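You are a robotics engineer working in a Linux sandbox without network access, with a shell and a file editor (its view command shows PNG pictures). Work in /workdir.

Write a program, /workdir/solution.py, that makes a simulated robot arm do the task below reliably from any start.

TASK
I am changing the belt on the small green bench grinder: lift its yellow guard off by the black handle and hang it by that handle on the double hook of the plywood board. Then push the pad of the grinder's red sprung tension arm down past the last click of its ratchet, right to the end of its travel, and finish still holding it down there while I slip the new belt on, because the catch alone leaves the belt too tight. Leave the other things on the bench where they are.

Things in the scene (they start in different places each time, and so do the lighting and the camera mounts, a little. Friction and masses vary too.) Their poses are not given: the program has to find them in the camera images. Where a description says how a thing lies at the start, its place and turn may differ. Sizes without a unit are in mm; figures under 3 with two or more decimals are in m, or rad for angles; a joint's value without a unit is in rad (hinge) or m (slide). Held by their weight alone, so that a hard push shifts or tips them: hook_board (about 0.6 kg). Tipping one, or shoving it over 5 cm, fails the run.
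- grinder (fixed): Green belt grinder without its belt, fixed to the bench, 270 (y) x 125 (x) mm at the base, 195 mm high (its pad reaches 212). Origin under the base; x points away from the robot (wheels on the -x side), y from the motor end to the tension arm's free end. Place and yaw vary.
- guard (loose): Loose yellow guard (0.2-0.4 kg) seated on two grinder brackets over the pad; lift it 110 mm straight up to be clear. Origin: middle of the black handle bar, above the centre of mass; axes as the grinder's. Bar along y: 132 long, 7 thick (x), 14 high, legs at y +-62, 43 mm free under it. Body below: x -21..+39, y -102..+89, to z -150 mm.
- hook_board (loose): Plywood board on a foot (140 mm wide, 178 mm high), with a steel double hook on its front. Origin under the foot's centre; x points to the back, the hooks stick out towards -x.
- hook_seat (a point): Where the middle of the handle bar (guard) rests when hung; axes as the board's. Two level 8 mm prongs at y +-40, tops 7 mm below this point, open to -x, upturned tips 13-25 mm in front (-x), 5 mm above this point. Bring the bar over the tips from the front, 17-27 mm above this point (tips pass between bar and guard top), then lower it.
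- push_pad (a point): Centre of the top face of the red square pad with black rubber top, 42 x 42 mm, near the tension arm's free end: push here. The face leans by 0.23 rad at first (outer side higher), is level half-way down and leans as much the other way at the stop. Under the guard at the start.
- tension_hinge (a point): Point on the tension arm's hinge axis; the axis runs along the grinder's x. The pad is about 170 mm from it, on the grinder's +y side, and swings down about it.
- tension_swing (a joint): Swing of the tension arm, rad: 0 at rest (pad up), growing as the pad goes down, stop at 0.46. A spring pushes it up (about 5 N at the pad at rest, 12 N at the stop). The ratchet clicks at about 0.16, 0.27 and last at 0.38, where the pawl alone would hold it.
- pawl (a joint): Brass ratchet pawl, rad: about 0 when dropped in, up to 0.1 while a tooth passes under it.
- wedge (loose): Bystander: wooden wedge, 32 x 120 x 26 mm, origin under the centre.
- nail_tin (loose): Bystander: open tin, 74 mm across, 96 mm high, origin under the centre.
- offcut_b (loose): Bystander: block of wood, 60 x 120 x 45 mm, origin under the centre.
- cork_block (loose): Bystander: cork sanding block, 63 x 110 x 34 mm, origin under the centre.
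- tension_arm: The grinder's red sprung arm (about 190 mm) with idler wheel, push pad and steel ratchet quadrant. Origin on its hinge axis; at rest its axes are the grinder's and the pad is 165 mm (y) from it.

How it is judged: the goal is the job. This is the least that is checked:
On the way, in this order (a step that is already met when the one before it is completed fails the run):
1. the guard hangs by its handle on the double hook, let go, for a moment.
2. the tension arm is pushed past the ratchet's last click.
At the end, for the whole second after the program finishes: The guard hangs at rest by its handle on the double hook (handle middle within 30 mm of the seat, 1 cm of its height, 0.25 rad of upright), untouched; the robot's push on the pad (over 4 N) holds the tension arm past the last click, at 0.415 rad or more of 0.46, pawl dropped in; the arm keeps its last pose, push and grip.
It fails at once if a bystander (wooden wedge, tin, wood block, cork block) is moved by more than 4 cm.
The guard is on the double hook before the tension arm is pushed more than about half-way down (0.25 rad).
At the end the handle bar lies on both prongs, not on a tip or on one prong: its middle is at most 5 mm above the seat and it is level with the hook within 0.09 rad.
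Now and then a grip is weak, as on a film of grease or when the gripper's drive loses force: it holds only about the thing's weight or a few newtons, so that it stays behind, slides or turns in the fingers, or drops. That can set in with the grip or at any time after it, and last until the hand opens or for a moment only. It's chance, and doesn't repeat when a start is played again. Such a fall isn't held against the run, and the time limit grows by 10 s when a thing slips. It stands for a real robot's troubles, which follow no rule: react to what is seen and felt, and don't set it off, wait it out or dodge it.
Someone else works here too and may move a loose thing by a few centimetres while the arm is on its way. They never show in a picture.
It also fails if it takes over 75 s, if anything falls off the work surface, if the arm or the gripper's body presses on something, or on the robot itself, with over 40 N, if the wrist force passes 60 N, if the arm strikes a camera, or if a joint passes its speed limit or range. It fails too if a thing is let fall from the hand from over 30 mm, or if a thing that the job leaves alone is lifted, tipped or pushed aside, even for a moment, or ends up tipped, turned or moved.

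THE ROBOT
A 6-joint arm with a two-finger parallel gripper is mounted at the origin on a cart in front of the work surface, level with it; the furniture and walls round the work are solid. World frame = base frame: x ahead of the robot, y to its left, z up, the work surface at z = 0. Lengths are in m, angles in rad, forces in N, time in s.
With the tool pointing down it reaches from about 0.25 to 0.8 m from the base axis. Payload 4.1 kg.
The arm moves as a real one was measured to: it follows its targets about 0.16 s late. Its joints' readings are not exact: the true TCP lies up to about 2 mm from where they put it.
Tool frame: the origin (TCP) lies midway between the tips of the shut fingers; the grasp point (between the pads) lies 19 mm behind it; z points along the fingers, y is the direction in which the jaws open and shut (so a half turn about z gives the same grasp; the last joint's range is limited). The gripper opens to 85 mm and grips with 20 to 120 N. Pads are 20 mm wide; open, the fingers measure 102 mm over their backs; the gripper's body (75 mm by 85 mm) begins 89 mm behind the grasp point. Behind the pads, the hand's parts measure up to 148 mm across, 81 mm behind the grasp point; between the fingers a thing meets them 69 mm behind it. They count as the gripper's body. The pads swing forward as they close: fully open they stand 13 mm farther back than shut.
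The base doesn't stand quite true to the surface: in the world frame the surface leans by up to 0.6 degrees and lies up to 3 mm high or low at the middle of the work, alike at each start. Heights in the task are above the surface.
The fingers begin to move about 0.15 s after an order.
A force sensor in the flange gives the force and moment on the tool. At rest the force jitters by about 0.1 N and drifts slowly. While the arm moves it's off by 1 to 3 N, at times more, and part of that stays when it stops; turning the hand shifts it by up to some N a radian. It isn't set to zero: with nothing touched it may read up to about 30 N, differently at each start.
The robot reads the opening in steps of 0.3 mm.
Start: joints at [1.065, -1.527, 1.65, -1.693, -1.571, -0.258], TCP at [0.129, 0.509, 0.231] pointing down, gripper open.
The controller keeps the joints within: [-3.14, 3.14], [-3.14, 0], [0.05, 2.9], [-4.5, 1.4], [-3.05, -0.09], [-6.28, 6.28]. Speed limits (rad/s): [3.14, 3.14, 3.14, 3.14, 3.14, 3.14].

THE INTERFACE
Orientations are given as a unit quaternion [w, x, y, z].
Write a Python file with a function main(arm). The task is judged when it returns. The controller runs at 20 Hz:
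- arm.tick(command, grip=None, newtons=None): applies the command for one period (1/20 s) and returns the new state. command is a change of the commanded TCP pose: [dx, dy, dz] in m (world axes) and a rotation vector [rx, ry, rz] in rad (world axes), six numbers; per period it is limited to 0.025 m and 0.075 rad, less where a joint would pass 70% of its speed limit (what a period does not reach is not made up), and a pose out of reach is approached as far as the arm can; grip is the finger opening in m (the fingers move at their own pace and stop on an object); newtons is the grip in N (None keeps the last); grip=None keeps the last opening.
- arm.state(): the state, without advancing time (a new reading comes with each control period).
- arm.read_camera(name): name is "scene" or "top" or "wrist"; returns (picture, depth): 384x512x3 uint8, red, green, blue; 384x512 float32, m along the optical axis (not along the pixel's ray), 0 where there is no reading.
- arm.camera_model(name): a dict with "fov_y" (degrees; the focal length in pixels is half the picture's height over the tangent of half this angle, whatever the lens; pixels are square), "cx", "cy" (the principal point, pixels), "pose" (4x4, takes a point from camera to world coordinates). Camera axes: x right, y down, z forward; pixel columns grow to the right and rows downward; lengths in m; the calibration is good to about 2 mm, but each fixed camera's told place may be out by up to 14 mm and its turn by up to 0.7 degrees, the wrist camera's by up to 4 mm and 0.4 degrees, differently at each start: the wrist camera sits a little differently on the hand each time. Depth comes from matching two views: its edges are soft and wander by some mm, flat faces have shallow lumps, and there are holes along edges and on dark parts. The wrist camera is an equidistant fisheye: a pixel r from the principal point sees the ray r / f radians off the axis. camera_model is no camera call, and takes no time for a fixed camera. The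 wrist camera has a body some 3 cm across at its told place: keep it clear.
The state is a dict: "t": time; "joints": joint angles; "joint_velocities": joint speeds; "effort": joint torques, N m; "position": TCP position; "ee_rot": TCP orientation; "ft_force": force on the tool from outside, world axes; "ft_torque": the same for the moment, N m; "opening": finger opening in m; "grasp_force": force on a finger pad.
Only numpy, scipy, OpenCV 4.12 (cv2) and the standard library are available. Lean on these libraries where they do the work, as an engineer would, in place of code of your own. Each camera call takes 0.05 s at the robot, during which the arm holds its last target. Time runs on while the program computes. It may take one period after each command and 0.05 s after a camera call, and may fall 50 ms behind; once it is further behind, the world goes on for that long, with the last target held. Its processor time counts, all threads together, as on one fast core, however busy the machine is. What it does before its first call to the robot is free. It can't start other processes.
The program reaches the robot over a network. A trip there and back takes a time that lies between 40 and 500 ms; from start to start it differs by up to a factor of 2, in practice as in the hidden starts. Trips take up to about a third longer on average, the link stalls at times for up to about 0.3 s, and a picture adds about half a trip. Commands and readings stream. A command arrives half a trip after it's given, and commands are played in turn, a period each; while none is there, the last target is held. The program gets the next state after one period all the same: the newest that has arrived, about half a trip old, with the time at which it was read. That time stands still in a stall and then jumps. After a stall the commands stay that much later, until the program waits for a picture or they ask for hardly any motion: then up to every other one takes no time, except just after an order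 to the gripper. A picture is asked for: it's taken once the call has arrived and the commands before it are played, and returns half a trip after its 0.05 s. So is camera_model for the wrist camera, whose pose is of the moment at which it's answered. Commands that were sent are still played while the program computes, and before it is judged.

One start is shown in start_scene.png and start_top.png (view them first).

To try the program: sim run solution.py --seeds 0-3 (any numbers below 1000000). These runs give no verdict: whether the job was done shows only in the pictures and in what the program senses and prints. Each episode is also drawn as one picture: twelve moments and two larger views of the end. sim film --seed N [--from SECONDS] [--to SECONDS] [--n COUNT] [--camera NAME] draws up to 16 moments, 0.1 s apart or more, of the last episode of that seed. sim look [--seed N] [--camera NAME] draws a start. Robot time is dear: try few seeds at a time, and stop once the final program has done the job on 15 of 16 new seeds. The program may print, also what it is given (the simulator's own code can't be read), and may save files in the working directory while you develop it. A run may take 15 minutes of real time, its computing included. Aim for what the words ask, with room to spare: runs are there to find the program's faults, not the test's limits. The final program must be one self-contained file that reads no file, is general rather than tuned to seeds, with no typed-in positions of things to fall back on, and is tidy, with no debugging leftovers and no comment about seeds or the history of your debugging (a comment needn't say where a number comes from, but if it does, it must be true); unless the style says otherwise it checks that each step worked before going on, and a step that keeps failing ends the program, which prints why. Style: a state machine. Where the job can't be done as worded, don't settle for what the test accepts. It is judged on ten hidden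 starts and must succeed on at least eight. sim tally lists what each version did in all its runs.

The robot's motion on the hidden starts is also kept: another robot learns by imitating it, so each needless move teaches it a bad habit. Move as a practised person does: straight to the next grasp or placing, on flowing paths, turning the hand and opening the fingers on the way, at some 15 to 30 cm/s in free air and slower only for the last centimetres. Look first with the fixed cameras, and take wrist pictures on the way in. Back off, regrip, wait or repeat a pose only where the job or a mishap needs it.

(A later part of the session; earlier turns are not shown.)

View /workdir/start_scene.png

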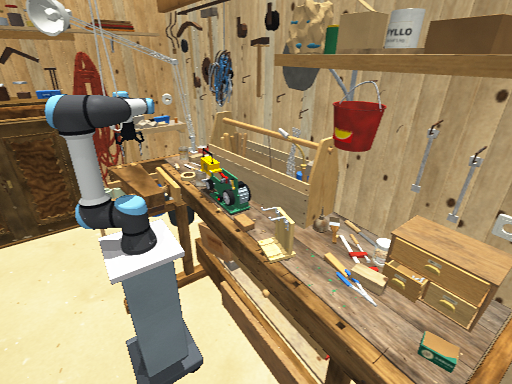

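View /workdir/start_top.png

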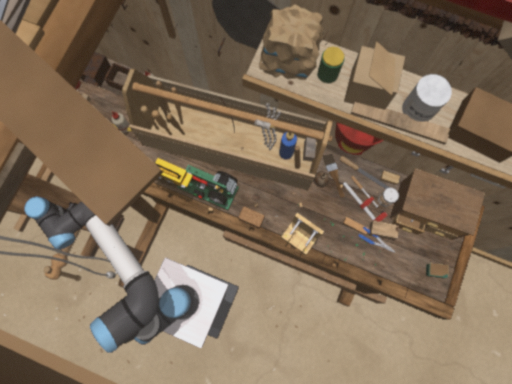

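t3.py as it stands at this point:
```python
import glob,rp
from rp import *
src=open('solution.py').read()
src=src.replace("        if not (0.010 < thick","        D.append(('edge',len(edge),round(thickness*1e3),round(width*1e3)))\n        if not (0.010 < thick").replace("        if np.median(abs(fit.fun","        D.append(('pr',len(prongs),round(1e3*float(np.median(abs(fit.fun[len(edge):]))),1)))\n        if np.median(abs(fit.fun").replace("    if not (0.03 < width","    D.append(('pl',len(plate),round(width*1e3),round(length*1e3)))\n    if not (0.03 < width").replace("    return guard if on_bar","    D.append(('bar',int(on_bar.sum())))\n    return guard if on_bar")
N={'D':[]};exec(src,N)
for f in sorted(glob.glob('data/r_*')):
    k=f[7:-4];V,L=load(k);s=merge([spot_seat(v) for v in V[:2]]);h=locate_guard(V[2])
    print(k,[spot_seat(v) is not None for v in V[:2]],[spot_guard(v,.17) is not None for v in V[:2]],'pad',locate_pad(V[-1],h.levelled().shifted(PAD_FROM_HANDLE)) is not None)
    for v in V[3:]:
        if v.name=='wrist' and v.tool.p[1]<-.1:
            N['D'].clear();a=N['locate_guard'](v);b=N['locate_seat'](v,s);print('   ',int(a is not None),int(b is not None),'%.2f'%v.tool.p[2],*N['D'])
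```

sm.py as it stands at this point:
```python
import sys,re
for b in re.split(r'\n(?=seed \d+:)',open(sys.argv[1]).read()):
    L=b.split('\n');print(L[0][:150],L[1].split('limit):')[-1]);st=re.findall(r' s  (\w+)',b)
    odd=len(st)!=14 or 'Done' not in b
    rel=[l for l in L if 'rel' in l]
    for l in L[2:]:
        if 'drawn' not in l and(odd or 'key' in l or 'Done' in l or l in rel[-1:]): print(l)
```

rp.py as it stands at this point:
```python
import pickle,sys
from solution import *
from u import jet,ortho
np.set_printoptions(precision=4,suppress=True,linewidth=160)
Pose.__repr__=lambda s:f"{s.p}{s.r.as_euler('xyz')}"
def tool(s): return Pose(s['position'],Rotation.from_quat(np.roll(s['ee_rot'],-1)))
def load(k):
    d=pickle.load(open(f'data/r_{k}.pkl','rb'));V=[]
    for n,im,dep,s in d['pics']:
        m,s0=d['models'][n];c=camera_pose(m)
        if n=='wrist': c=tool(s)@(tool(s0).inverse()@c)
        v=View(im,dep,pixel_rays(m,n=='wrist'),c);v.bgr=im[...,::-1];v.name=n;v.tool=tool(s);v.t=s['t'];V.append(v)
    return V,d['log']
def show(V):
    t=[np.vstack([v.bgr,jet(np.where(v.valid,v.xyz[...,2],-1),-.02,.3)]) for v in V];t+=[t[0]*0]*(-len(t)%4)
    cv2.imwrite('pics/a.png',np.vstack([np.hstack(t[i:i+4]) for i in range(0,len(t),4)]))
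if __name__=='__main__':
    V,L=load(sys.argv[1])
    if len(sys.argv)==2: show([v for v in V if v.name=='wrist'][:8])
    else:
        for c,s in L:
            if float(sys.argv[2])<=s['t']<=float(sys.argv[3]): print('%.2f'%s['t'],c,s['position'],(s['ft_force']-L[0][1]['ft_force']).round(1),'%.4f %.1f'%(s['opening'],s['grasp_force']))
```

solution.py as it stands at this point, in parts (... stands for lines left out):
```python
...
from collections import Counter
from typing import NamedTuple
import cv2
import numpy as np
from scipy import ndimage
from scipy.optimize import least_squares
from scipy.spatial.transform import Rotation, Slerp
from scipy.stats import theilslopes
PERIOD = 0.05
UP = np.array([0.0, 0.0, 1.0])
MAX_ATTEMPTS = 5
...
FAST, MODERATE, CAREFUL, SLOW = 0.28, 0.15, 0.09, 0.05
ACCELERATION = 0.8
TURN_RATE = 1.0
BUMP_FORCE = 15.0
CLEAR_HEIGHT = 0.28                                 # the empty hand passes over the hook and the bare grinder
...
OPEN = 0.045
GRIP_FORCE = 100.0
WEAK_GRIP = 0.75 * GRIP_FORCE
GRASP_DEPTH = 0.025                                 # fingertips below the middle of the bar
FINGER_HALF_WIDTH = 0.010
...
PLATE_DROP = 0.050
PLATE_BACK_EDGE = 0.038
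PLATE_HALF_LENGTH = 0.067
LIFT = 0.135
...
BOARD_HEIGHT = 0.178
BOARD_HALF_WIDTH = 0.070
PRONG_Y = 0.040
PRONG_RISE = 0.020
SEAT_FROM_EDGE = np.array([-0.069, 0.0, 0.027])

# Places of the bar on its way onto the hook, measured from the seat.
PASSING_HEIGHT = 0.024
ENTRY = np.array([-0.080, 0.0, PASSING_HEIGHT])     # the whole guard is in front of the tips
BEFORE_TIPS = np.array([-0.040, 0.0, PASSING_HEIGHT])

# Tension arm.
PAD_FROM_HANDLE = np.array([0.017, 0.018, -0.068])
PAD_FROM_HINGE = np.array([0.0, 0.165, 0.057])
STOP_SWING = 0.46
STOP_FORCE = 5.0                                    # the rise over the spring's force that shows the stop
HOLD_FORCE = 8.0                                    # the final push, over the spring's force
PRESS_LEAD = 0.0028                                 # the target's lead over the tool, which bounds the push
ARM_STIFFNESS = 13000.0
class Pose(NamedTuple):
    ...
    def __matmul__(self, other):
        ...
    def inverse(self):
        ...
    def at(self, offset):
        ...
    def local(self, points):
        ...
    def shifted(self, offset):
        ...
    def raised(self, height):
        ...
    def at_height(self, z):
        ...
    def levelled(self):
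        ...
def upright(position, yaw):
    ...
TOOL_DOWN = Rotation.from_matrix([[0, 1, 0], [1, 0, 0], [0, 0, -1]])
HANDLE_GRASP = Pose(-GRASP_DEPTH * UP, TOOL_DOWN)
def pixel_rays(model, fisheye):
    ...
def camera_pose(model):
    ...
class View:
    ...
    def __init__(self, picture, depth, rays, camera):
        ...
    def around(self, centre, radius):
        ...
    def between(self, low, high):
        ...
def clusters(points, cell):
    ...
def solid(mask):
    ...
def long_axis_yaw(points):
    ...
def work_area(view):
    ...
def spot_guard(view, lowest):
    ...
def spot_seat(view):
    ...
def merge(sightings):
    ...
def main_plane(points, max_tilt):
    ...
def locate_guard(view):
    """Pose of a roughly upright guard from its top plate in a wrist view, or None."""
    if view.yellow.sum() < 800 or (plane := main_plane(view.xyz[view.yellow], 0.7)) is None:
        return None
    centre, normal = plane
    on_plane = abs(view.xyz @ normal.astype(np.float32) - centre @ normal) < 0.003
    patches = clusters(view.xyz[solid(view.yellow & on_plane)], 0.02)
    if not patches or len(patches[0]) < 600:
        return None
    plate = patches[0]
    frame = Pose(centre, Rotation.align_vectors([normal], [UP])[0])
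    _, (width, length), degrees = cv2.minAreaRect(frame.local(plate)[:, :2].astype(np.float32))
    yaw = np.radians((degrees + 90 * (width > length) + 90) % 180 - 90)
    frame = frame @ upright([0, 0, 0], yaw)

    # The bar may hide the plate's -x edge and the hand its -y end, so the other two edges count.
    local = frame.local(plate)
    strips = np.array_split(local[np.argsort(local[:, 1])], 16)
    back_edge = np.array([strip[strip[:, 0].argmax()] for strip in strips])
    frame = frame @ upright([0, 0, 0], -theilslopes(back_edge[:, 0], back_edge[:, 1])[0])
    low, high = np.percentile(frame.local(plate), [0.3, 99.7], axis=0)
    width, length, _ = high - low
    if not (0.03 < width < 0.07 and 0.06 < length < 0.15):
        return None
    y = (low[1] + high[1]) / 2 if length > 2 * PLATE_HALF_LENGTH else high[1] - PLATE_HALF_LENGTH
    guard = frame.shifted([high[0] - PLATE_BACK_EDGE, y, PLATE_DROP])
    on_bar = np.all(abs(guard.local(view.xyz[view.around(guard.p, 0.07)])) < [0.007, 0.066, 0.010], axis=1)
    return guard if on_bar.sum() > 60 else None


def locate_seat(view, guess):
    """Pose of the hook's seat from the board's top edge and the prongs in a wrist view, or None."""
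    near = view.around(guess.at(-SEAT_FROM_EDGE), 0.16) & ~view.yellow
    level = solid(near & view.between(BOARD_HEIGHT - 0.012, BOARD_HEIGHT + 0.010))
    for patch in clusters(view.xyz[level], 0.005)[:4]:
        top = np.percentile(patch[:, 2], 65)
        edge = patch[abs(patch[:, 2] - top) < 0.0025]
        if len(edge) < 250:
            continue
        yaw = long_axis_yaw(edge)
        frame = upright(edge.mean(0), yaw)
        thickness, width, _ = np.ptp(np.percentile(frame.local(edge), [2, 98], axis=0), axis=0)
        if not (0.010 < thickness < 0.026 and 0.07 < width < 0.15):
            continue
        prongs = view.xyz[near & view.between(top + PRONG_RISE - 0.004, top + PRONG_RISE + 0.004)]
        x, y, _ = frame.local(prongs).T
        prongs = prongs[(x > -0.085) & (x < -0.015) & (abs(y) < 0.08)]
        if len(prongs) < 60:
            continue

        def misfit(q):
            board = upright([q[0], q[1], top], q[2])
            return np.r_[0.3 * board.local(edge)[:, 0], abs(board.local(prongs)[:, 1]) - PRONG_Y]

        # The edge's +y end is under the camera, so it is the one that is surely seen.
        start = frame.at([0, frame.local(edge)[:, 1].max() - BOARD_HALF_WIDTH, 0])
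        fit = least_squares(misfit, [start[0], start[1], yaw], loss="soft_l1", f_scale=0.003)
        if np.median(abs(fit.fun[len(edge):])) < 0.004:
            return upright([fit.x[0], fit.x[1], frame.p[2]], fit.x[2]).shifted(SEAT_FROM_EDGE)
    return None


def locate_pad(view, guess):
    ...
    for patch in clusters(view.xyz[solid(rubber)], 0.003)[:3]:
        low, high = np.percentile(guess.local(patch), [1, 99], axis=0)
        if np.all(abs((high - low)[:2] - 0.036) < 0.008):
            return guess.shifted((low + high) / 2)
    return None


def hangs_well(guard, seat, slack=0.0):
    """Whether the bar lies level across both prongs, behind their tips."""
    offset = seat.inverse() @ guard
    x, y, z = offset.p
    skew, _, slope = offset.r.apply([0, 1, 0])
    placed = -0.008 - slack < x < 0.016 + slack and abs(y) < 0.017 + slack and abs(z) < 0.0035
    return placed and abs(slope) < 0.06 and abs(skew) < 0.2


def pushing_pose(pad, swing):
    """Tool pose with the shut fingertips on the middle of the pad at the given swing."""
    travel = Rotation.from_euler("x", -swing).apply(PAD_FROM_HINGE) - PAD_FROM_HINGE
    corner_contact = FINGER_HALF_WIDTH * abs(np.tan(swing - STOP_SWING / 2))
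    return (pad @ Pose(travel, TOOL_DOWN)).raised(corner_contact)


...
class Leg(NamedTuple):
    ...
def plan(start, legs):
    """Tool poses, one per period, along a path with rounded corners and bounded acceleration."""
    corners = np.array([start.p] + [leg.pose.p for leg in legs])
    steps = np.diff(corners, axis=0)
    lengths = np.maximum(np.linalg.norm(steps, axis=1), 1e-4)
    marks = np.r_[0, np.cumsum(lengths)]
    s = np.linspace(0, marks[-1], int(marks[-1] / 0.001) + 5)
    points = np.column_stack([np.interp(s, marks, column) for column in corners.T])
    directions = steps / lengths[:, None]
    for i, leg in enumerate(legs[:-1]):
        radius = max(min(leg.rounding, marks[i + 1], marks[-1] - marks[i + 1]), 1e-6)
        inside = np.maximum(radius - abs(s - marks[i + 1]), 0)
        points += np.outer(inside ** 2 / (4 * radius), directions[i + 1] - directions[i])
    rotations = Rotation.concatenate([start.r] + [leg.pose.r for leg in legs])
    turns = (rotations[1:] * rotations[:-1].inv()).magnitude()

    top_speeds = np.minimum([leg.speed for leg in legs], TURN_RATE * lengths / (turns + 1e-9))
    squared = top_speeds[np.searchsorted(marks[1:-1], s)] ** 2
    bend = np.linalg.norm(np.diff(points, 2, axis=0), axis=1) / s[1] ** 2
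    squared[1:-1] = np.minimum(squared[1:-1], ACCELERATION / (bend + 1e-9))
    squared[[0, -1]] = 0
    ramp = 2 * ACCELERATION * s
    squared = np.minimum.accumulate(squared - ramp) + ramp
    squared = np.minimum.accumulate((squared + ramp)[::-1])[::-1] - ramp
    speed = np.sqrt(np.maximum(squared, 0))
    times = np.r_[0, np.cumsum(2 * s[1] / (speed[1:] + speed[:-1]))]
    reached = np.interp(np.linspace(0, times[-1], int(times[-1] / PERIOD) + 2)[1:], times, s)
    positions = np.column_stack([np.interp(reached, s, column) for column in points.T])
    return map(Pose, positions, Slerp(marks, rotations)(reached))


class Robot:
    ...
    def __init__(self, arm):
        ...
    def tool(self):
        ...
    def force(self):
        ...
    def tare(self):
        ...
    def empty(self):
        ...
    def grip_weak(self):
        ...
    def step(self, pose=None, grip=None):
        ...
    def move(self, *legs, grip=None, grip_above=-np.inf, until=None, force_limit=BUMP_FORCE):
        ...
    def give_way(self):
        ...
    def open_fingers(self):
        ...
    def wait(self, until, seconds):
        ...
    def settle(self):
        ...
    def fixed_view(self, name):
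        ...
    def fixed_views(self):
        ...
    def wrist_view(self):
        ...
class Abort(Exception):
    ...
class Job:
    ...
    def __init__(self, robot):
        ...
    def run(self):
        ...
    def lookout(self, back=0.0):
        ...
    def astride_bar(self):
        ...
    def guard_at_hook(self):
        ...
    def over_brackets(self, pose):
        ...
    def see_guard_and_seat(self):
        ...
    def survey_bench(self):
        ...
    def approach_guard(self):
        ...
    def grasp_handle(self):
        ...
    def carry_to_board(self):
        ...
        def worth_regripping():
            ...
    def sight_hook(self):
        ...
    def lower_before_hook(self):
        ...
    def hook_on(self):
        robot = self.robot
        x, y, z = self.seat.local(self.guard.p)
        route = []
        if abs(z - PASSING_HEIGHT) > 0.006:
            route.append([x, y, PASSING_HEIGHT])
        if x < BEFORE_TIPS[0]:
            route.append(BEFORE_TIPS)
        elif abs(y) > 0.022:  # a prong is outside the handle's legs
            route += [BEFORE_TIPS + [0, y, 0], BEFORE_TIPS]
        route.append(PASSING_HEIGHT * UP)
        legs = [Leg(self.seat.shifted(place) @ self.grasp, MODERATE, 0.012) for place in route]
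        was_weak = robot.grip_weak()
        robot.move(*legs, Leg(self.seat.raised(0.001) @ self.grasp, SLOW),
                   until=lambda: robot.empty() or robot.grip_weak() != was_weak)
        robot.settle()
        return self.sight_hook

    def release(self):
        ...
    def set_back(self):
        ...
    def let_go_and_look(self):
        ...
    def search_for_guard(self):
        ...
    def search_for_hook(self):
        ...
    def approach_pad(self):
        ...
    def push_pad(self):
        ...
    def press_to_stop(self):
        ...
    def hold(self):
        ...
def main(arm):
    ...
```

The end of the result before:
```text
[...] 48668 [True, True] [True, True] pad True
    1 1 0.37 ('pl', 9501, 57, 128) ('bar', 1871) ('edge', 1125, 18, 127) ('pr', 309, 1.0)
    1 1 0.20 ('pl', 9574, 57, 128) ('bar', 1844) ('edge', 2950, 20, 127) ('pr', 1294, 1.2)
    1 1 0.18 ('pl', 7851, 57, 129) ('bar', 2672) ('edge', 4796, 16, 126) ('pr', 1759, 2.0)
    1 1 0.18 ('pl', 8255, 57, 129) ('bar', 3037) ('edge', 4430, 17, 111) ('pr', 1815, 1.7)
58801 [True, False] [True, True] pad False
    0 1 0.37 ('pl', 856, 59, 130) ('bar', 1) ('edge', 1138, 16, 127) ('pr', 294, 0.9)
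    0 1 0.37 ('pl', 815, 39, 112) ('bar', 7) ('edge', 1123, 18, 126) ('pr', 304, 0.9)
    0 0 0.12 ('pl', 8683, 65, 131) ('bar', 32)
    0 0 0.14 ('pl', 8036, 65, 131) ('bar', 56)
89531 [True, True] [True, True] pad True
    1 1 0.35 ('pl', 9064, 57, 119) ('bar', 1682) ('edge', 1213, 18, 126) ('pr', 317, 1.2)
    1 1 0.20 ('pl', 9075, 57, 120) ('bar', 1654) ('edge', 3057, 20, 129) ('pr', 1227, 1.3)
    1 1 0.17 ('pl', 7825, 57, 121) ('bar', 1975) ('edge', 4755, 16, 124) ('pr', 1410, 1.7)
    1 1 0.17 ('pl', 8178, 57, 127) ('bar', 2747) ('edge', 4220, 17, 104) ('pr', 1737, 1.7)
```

```bash
cd /workdir; python3 - <<'E'
s=open('solution.py').read()
def r(a,b):
    global s
    assert a in s,a
    s=s.replace(a,b)
r('''        yaw = long_axis_yaw(edge)
''','''        # The hook's roots blur into the edge: keep only what lies along its middle line.
        in_line = abs(upright(np.median(edge, 0), long_axis_yaw(edge)).local(edge)[:, 0]) < 0.012
        if in_line.mean() < 0.8:
            continue
        edge = edge[in_line]
        yaw = long_axis_yaw(edge)
''')
r("on_bar.sum() > 60","on_bar.sum() > 150")
open('solution.py','w').write(s)
E
python3 t3.py > o.txt; grep -c "^    1 1" o.txt; grep "^    . 0\|^    0" o.txt; grep "1 1 0.20" o.txt | cut -c50- ; sim run solution.py --seeds 200-207 > o3.txt; python3 sm.py o3.txt | grep -v "s  release"
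```

```text
61
    0 1 0.21 ('pl', 6602, 72, 136) ('edge', 2943, 16, 128) ('pr', 1267, 1.3)
    0 1 0.21 ('pl', 6420, 72, 134) ('edge', 2926, 16, 129) ('pr', 1248, 1.3)
    0 1 0.16 ('pl', 9335, 71, 134) ('edge', 2592, 16, 86) ('pr', 1063, 1.5)
    0 1 0.17 ('pl', 8700, 72, 136) ('edge', 4404, 16, 126) ('pr', 1397, 1.5)
    0 1 0.37 ('pl', 856, 59, 130) ('bar', 1) ('edge', 1129, 15, 127) ('pr', 294, 0.9)
    0 1 0.37 ('pl', 815, 39, 112) ('bar', 7) ('edge', 1110, 16, 126) ('pr', 303, 0.9)
    0 0 0.12 ('pl', 8683, 65, 131) ('bar', 32)
    0 0 0.14 ('pl', 8036, 65, 131) ('bar', 56)
('edge', 2924, 16, 128) ('pr', 1376, 1.4)
('edge', 3108, 16, 129) ('pr', 1350, 1.3)
('edge', 2864, 15, 128) ('pr', 1222, 1.3)
('edge', 2853, 16, 128) ('pr', 1232, 1.2)
('edge', 2933, 16, 128) ('pr', 1278, 1.3)
('edge', 2667, 16, 129) ('pr', 1143, 1.2)
('edge', 3083, 16, 128) ('pr', 1445, 1.4)
('edge', 2942, 16, 128) ('pr', 1241, 1.3)
('edge', 3028, 16, 128) ('pr', 1263, 1.3)
('edge', 3341, 16, 128) ('pr', 1422, 1.4)
('edge', 3021, 16, 128) ('pr', 1337, 1.3)
('edge', 2927, 16, 129) ('pr', 1284, 1.3)
('edge', 2975, 16, 130) ('pr', 1355, 1.4)
('edge', 2896, 16, 127) ('pr', 1289, 1.2)
('edge', 3004, 16, 129) ('pr', 1225, 1.2)
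seed 200: ran (19.63 s)  {'wrist_N': 29.54, 'joint_speed': 0.27}
    Done: guard on the hook, tension arm held at its stop with 26 N.
seed 201: ran (20.59 s)  {'wrist_N': 30.13, 'joint_speed': 0.26}
    Done: guard on the hook, tension arm held at its stop with 27 N.
seed 202: ran (19.48 s)  {'wrist_N': 29.0, 'joint_speed': 0.24}
    Done: guard on the hook, tension arm held at its stop with 26 N.
seed 203: ran (22.06 s)  {'wrist_N': 28.27, 'joint_speed': 0.23}
  printed:
      0.0 s  survey_bench
      0.0 s  approach_guard
      3.1 s  grasp_handle
      4.8 s  carry_to_board
      5.4 s  set_back
      6.2 s  let_go_and_look
      6.8 s  grasp_handle
      7.5 s  carry_to_board
     10.7 s  sight_hook
     10.9 s  lower_before_hook
     12.2 s  sight_hook
     12.4 s  hook_on
     13.8 s  sight_hook
     14.6 s  approach_pad
     17.6 s  push_pad
     19.5 s  press_to_stop
     20.0 s  hold
    Done: guard on the hook, tension arm held at its stop with 26 N.
seed 204: ran (20.43 s)  {'wrist_N': 27.77, 'joint_speed': 0.22}
    Done: guard on the hook, tension arm held at its stop with 25 N.
seed 205: ran (23.42 s)  {'wrist_N': 29.74, 'joint_speed': 0.24}; upsets: ['hook_board was moved 21 mm at 10.9 s']
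  printed:
      0.0 s  survey_bench
      0.0 s  approach_guard
      3.7 s  grasp_handle
      5.2 s  carry_to_board
      8.5 s  sight_hook
      8.7 s  lower_before_hook
     10.0 s  sight_hook
     10.2 s  hook_on
     11.7 s  sight_hook
     11.9 s  hook_on
     13.7 s  sight_hook
     14.7 s  approach_pad
     17.7 s  push_pad
     19.6 s  press_to_stop
     21.4 s  hold
    Done: guard on the hook, tension arm held at its stop with 27 N.
seed 206: ran (18.29 s)  {'wrist_N': 8.94, 'joint_speed': 0.35}; upsets: ['hook_board was moved 22 mm at 11.0 s']
  printed:
      0.0 s  survey_bench
      0.0 s  approach_guard
      2.8 s  grasp_handle
      4.3 s  carry_to_board
      8.0 s  sight_hook
      8.2 s  lower_before_hook
      9.4 s  sight_hook
      9.6 s  hook_on
     11.2 s  sight_hook
     11.4 s  hook_on
     12.6 s  sight_hook
     12.8 s  hook_on
     14.0 s  sight_hook
     14.2 s  hook_on
     15.4 s  sight_hook
     15.6 s  hook_on
     16.8 s  sight_hook
    Stopped: no success after 5 tries of 'hook_on'.
seed 207: ran (19.87 s)  {'wrist_N': 29.59, 'joint_speed': 0.24}; upsets: ['hook_board was moved 16 mm at 9.1 s']
    Done: guard on the hook, tension arm held at its stop with 26 N.
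```

```bash
cd /workdir; cp $(sim film --seed 206 --from 10.2 --to 13.5 --n 12 --camera wrist | grep -o '/workdir/[^ ]*png') pics/a.png; cat solution.py rec.py > dev.py; sim run dev.py --seeds 206
```

View /workdir/pics/a.png

```text
seed 206: ran (18.3 s, 0.06 s of it while the program computed)
  peaks (forces smoothed over 0.04 s; joint_speed as a share of its limit): {'wrist_N': 8.92, 'joint_speed': 0.35}; upsets: ['hook_board was moved 22 mm at 11.0 s']
  printed:
    key 99100
      0.0 s  survey_bench
      0.0 s  approach_guard
      2.8 s  grasp_handle
      4.3 s  carry_to_board
      8.0 s  sight_hook
           (True, True) hand [ -0.  -1. -25.] rel [-92.1   3.3 190.6] [-0.    0.   -0.05] [ 0.  1. -3.] 93
      8.2 s  lower_before_hook
      9.4 s  sight_hook
           (True, True) hand [ -0.  -1. -25.] rel [-80.1  -0.3  23.5] [ 0.   -0.   -0.01] [ 0.  1. -3.] 93
      9.6 s  hook_on
     11.2 s  sight_hook
           (True, True) hand [ -0.  -1. -25.] rel [ 16.4 -14.1   0.2] [0.   0.   0.01] [ 0.  1. -3.] 93
     11.4 s  hook_on
     12.6 s  sight_hook
           (True, True) hand [ -1.  -1. -25.] rel [ 20.8 -11.1   1.2] [ 0.    0.   -0.03] [-1.  0. -3.] 93
     12.8 s  hook_on
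     14.0 s  sight_hook
           (True, True) hand [ -1.  -2. -25.] rel [ 21.8 -11.    1.1] [ 0.   -0.   -0.01] [ 0.  0. -3.] 93
     14.2 s  hook_on
     15.4 s  sight_hook
           (True, True) hand [ -1.  -1. -25.] rel [ 22.  -11.1   1. ] [ 0.   -0.   -0.01] [ 0.  0. -3.] 93
     15.6 s  hook_on
     16.8 s  sight_hook
           (True, True) hand [ -1.  -1. -25.] rel [ 22.  -10.7   1.1] [ 0.    0.   -0.01] [ 1.  0. -3.] 93
    Stopped: no success after 5 tries of 'hook_on'.
seed 206 drawn, picture: /workdir/pics/film_50_206.png
1 run
```

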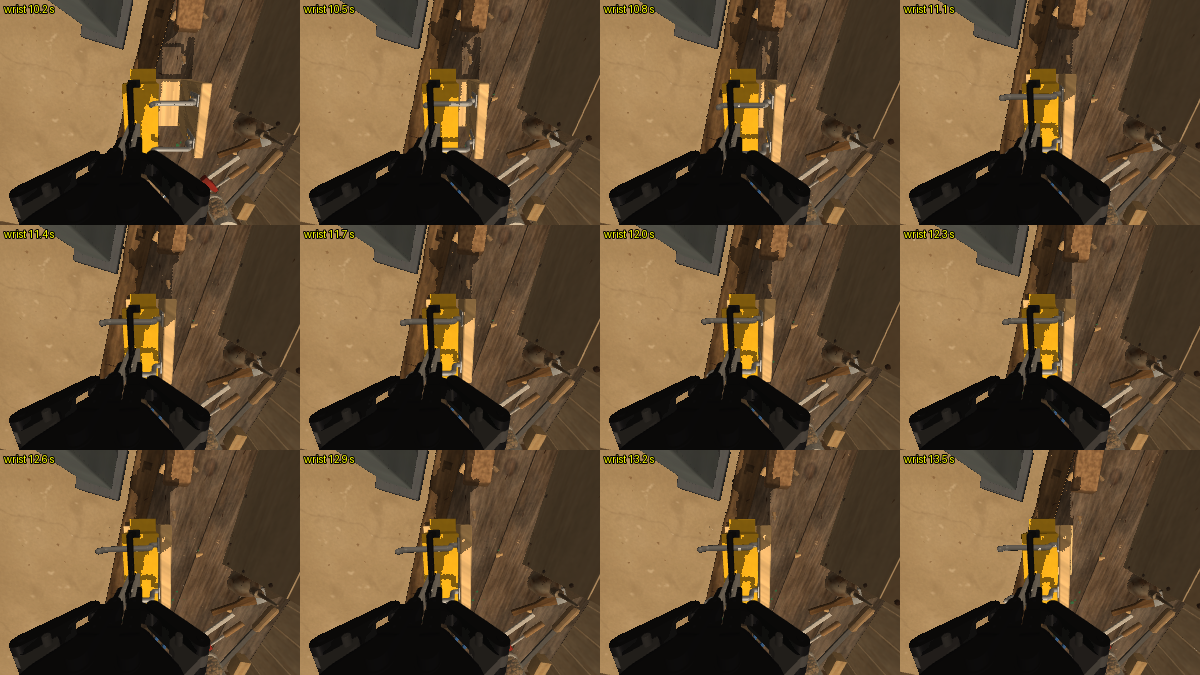

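```bash
cd /workdir; python3 - <<'E'
s=open('solution.py').read()
def r(a,b):
    global s
    assert a in s,a
    s=s.replace(a,b)
i=s.index("        x, y, z = self.seat.local(self.guard.p)");j=s.index("        legs = [Leg(self.seat.shifted(place)")
s=s[:i]+"        route = route_to_seat(*self.seat.local(self.guard.p))\n"+s[j:]
r('''def pushing_pose''','''def route_to_seat(x, y, z):
    """Places that take the bar from (x, y, z) to just above the seat, all measured from the seat."""
    route = []
    prongs_between_legs = abs(y) < 0.022
    if x > BEHIND_TIPS:
        # Stay low: farther back, a raised guard would catch under the hook's roots.
        if z < 0.003:
            z = 0.005
            route.append([x, y, z])
        if prongs_between_legs:
            return route + [[0, 0, z]]
        x = 0
        route.append([x, y, z])
    if abs(z - PASSING_HEIGHT) > 0.006:
        route.append([x, y, PASSING_HEIGHT])
    if x < BEFORE_TIPS[0]:
        route.append(BEFORE_TIPS)
    elif not prongs_between_legs:
        route += [BEFORE_TIPS + [0, y, 0], BEFORE_TIPS]
    return route + [[0, 0, PASSING_HEIGHT]]


def pushing_pose''')
r("-0.008 - slack < x","BEHIND_TIPS - slack < x")
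r("-0.040, 0.0, PASSING_HEIGHT])\n","-0.040, 0.0, PASSING_HEIGHT])\nBEHIND_TIPS = -0.008                                # from this x on, the bar is over the level prongs\n")
r('''    rotations = Rotation.concatenate([start.r] + [leg.pose.r for leg in legs])
    turns = (rotations[1:] * rotations[:-1].inv()).magnitude()
''','')
r('''    lengths = np.maximum(np.linalg.norm(steps, axis=1), 1e-4)
''','''    rotations = Rotation.concatenate([start.r] + [leg.pose.r for leg in legs])
    turns = (rotations[1:] * rotations[:-1].inv()).magnitude()
    lengths = np.maximum(np.linalg.norm(steps, axis=1), 0.1 * turns + 1e-4)  # a turn on the spot takes time too
''')
r('''def hangs_well''','''# ---------------------------------------------------------------- geometry of the hook and the pad

def hangs_well''')
open('solution.py','w').write(s)
E
cat solution.py rec.py > dev.py; sim run dev.py --seeds 206,2,205 | grep -E "seed .*ran|peaks|rel \[|Done|Stop"
```

```text
seed 206: ran (20.72 s, 0.05 s of it while the program computed)
  peaks (forces smoothed over 0.04 s; joint_speed as a share of its limit): {'wrist_N': 28.66, 'joint_speed': 0.35}; upsets: ['hook_board was moved 22 mm at 11.0 s']
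           (True, True) hand [ -0.  -1. -25.] rel [-92.2   3.3 190.5] [-0.    0.   -0.05] [ 1.  1. -3.] 93
           (True, True) hand [ -0.  -1. -25.] rel [-79.9  -0.2  23.5] [ 0. -0. -0.] [ 0.  1. -3.] 93
           (True, True) hand [ -0.  -1. -25.] rel [ 16.2 -14.2   0.2] [0. 0. 0.] [ 1.  1. -3.] 93
           (True, True) hand [ -0.  -1. -25.] rel [0.5 0.8 1.1] [ 0.    0.   -0.01] [ 1.  0. -3.] 93
           (True, True) hand [  1.  -2. -23.] rel [-0.5  0.7 -0.6] [ 0.01 -0.01 -0.01] [ 1.  1. -0.] 0
    Done: guard on the hook, tension arm held at its stop with 26 N.
seed 2: ran (20.06 s, 0.05 s of it while the program computed)
  peaks (forces smoothed over 0.04 s; joint_speed as a share of its limit): {'wrist_N': 28.43, 'joint_speed': 0.25}; upsets: ['hook_board was moved 19 mm at 10.6 s']
           (True, True) hand [ -1.  -2. -25.] rel [-80.8   7.6 190.9] [-0.  0.  0.] [ 0. -1. -2.] 92
           (True, True) hand [ -1.  -2. -25.] rel [-79.3  -0.5  24.4] [-0. -0. -0.] [ 0. -1. -2.] 92
           (True, True) hand [ -1.  -2. -25.] rel [ -6.3 -18.1   0.8] [0.   0.   0.02] [-0. -1. -2.] 92
           (True, True) hand [ -1.  -2. -25.] rel [-0.2  0.4  0.5] [ 0.    0.   -0.02] [ 0. -1. -2.] 92
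           (True, True) hand [ -1.  -3. -24.] rel [ 0.1  0.6 -0.3] [ 0.01  0.   -0.02] [ 0. -2. -0.] 0
    Done: guard on the hook, tension arm held at its stop with 25 N.
seed 205: ran (23.37 s, 0.06 s of it while the program computed)
  peaks (forces smoothed over 0.04 s; joint_speed as a share of its limit): {'wrist_N': 30.51, 'joint_speed': 0.24}; upsets: ['hook_board was moved 21 mm at 10.9 s']
           (True, True) hand [  2.  -1. -25.] rel [-86.6 -11.3 189.4] [-0.   -0.    0.04] [ 0.  0. -3.] 88
           (True, True) hand [  2.  -1. -25.] rel [-79.6  -1.2  24.4] [ 0.   -0.    0.01] [-0. -0. -3.] 88
           (True, True) hand [  2.  -1. -25.] rel [ 2.4 23.1  1.1] [ 0.    0.   -0.02] [-0.  0. -3.] 88
           (True, True) hand [  2.  -1. -25.] rel [-0.   0.8  0.9] [ 0.  0. -0.] [-0. -1. -3.] 88
           (True, True) hand [  2.  -2. -23.] rel [-0.2  0.  -0.5] [ 0.01 -0.    0.01] [-0. -1. -0.] 0
    Done: guard on the hook, tension arm held at its stop with 28 N.
```

```bash
cd /workdir; k=$(ls -t data/r_* | head -3 | grep -v -e 99100 -e 2979 | grep -o '[0-9]*'); python3 -c "
from rp import *
V,L=load($k);show(V[4:8]);s=merge([spot_seat(v) for v in V[:2]])
for v in V[3:8]: print(v.t,locate_seat(v,s),locate_guard(v))"; python3 rp.py $k 10.6 13.8 | awk 'NR%2'
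```

View /workdir/pics/a.png

```text
8.725 [ 0.451  -0.3756  0.2038][0.     0.     0.0717] [ 0.3654 -0.3931  0.3932][-0.0011 -0.0006  0.1068]
10.2333 [ 0.4505 -0.3746  0.2032][0.     0.     0.0673] [ 0.3712 -0.3811  0.2276][ 0.0006 -0.0006  0.0748]
11.8917 [ 0.45   -0.3976  0.2029][0.     0.     0.0874] [ 0.4504 -0.3744  0.2041][0.0003 0.0006 0.0647]
14.025 [ 0.4501 -0.3983  0.203 ][0.   0.   0.09] [ 0.4501 -0.3975  0.2038][0.0007 0.0017 0.0882]
14.7083 [ 0.4498 -0.3974  0.2034][0.     0.     0.0745] [ 0.4496 -0.3974  0.2029][ 0.01   -0.0001  0.081 ]
10.61 [ 0.4094 -0.3789  0.2028] [ 0.3784 -0.3819  0.2029] [-0.4  0.7 -2.3] 0.0026 87.9
10.71 [ 0.4238 -0.3778  0.2027] [ 0.3879 -0.381   0.2029] [-1.5 -1.  -2.7] 0.0026 87.9
10.81 [ 0.4381 -0.3768  0.2027] [ 0.3999 -0.3798  0.2027] [-0.2  1.7 -2. ] 0.0026 87.9
10.89 [ 0.4475 -0.3762  0.201 ] [ 0.4111 -0.3789  0.2026] [ 0.5 -0.5 -3.5] 0.0026 87.9
11.01 [ 0.4505 -0.376   0.1981] [ 0.4274 -0.3776  0.2025] [-0.2  0.2 -2.1] 0.0026 88.1
11.10 [ 0.4518 -0.3759  0.1946] [ 0.4386 -0.3768  0.2019] [ 0.8  0.3 -1.7] 0.0026 88.1
11.19 [ 0.4522 -0.3758  0.1901] [ 0.4457 -0.3762  0.2   ] [-0.2  0.4 -1.9] 0.0026 88.1
11.30 [ 0.4522 -0.3758  0.1853] [ 0.4498 -0.3759  0.1969] [ 0.9  0.2 -1.9] 0.0026 88.1
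11.41 [ 0.4522 -0.3758  0.1806] [ 0.4515 -0.3757  0.1929] [-0.2  0.8 -1.6] 0.0026 88.1
11.49 [ 0.4522 -0.3758  0.1797] [ 0.4519 -0.3757  0.1892] [-0.1  1.  -1.8] 0.0026 88.1
11.61 [ 0.4522 -0.3758  0.1797] [ 0.4521 -0.3757  0.1838] [-0.1  0.6 -2.9] 0.0026 88.1
11.93 [ 0.4522 -0.3758  0.1806] [ 0.4521 -0.3757  0.1795] [ 0.3  0.3 -1.8] 0.0026 88.1
12.04 [ 0.4505 -0.3758  0.1862] [ 0.4521 -0.3757  0.1794] [ 0.2  0.4 -1.8] 0.0026 88.1
12.14 [ 0.4494 -0.3759  0.1946] [ 0.452  -0.3757  0.1801] [ 0.5  0.2 -2.8] 0.0026 88.1
12.23 [ 0.4445 -0.3763  0.2011] [ 0.4512 -0.3756  0.1832] [-0.5 -0.7 -2.6] 0.0026 88.1
12.34 [ 0.4341 -0.3772  0.2024] [ 0.4498 -0.3757  0.19  ] [ 0.6  0.3 -3. ] 0.0026 88.1
12.43 [ 0.4204 -0.3785  0.2024] [ 0.4469 -0.3761  0.1963] [ 1.2  0.1 -3.1] 0.0026 88.1
12.54 [ 0.4128 -0.3826  0.2024] [ 0.4404 -0.3766  0.2005] [ 1.7  0.3 -2.3] 0.0026 88.1
12.64 [ 0.411  -0.3914  0.2024] [ 0.4301 -0.3776  0.2017] [ 0.8  1.5 -1.7] 0.0026 88.1
12.73 [ 0.4149 -0.3993  0.2024] [ 0.4207 -0.3796  0.2021] [-0.2  2.  -1.8] 0.0026 88.1
12.82 [ 0.4236 -0.4014  0.2024] [ 0.4147 -0.3842  0.2023] [ 0.4  1.1 -2.8] 0.0026 88.1
12.94 [ 0.4374 -0.4002  0.2024] [ 0.4135 -0.393   0.2023] [-0.2  0.8 -1.9] 0.0026 88.1
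13.03 [ 0.447  -0.3993  0.2008] [ 0.4174 -0.3981  0.2022] [-0.9  0.1 -2.1] 0.0026 88.1
13.14 [ 0.4501 -0.399   0.1979] [ 0.4276 -0.4     0.2022] [ 0.2 -0.7 -1.4] 0.0026 88.1
13.22 [ 0.4514 -0.3989  0.1944] [ 0.4369 -0.3999  0.2019] [ 0.6 -1.3 -2.8] 0.0026 88.1
13.34 [ 0.4518 -0.3989  0.1899] [ 0.4458 -0.3993  0.1996] [ 0.5  0.5 -2.1] 0.0026 88.1
13.44 [ 0.4518 -0.3989  0.1851] [ 0.4494 -0.399   0.1967] [ 0.2  0.6 -2. ] 0.0026 88.1
13.54 [ 0.4518 -0.3989  0.1804] [ 0.451  -0.3989  0.193 ] [ 0.2  0.  -1.8] 0.0026 88.1
13.62 [ 0.4518 -0.3989  0.1794] [ 0.4515 -0.3988  0.1893] [ 0.3  0.5 -1.3] 0.0026 88.1
13.73 [ 0.4518 -0.3989  0.1794] [ 0.4517 -0.3988  0.1843] [-0.   0.6 -2.2] 0.0026 88.1
```

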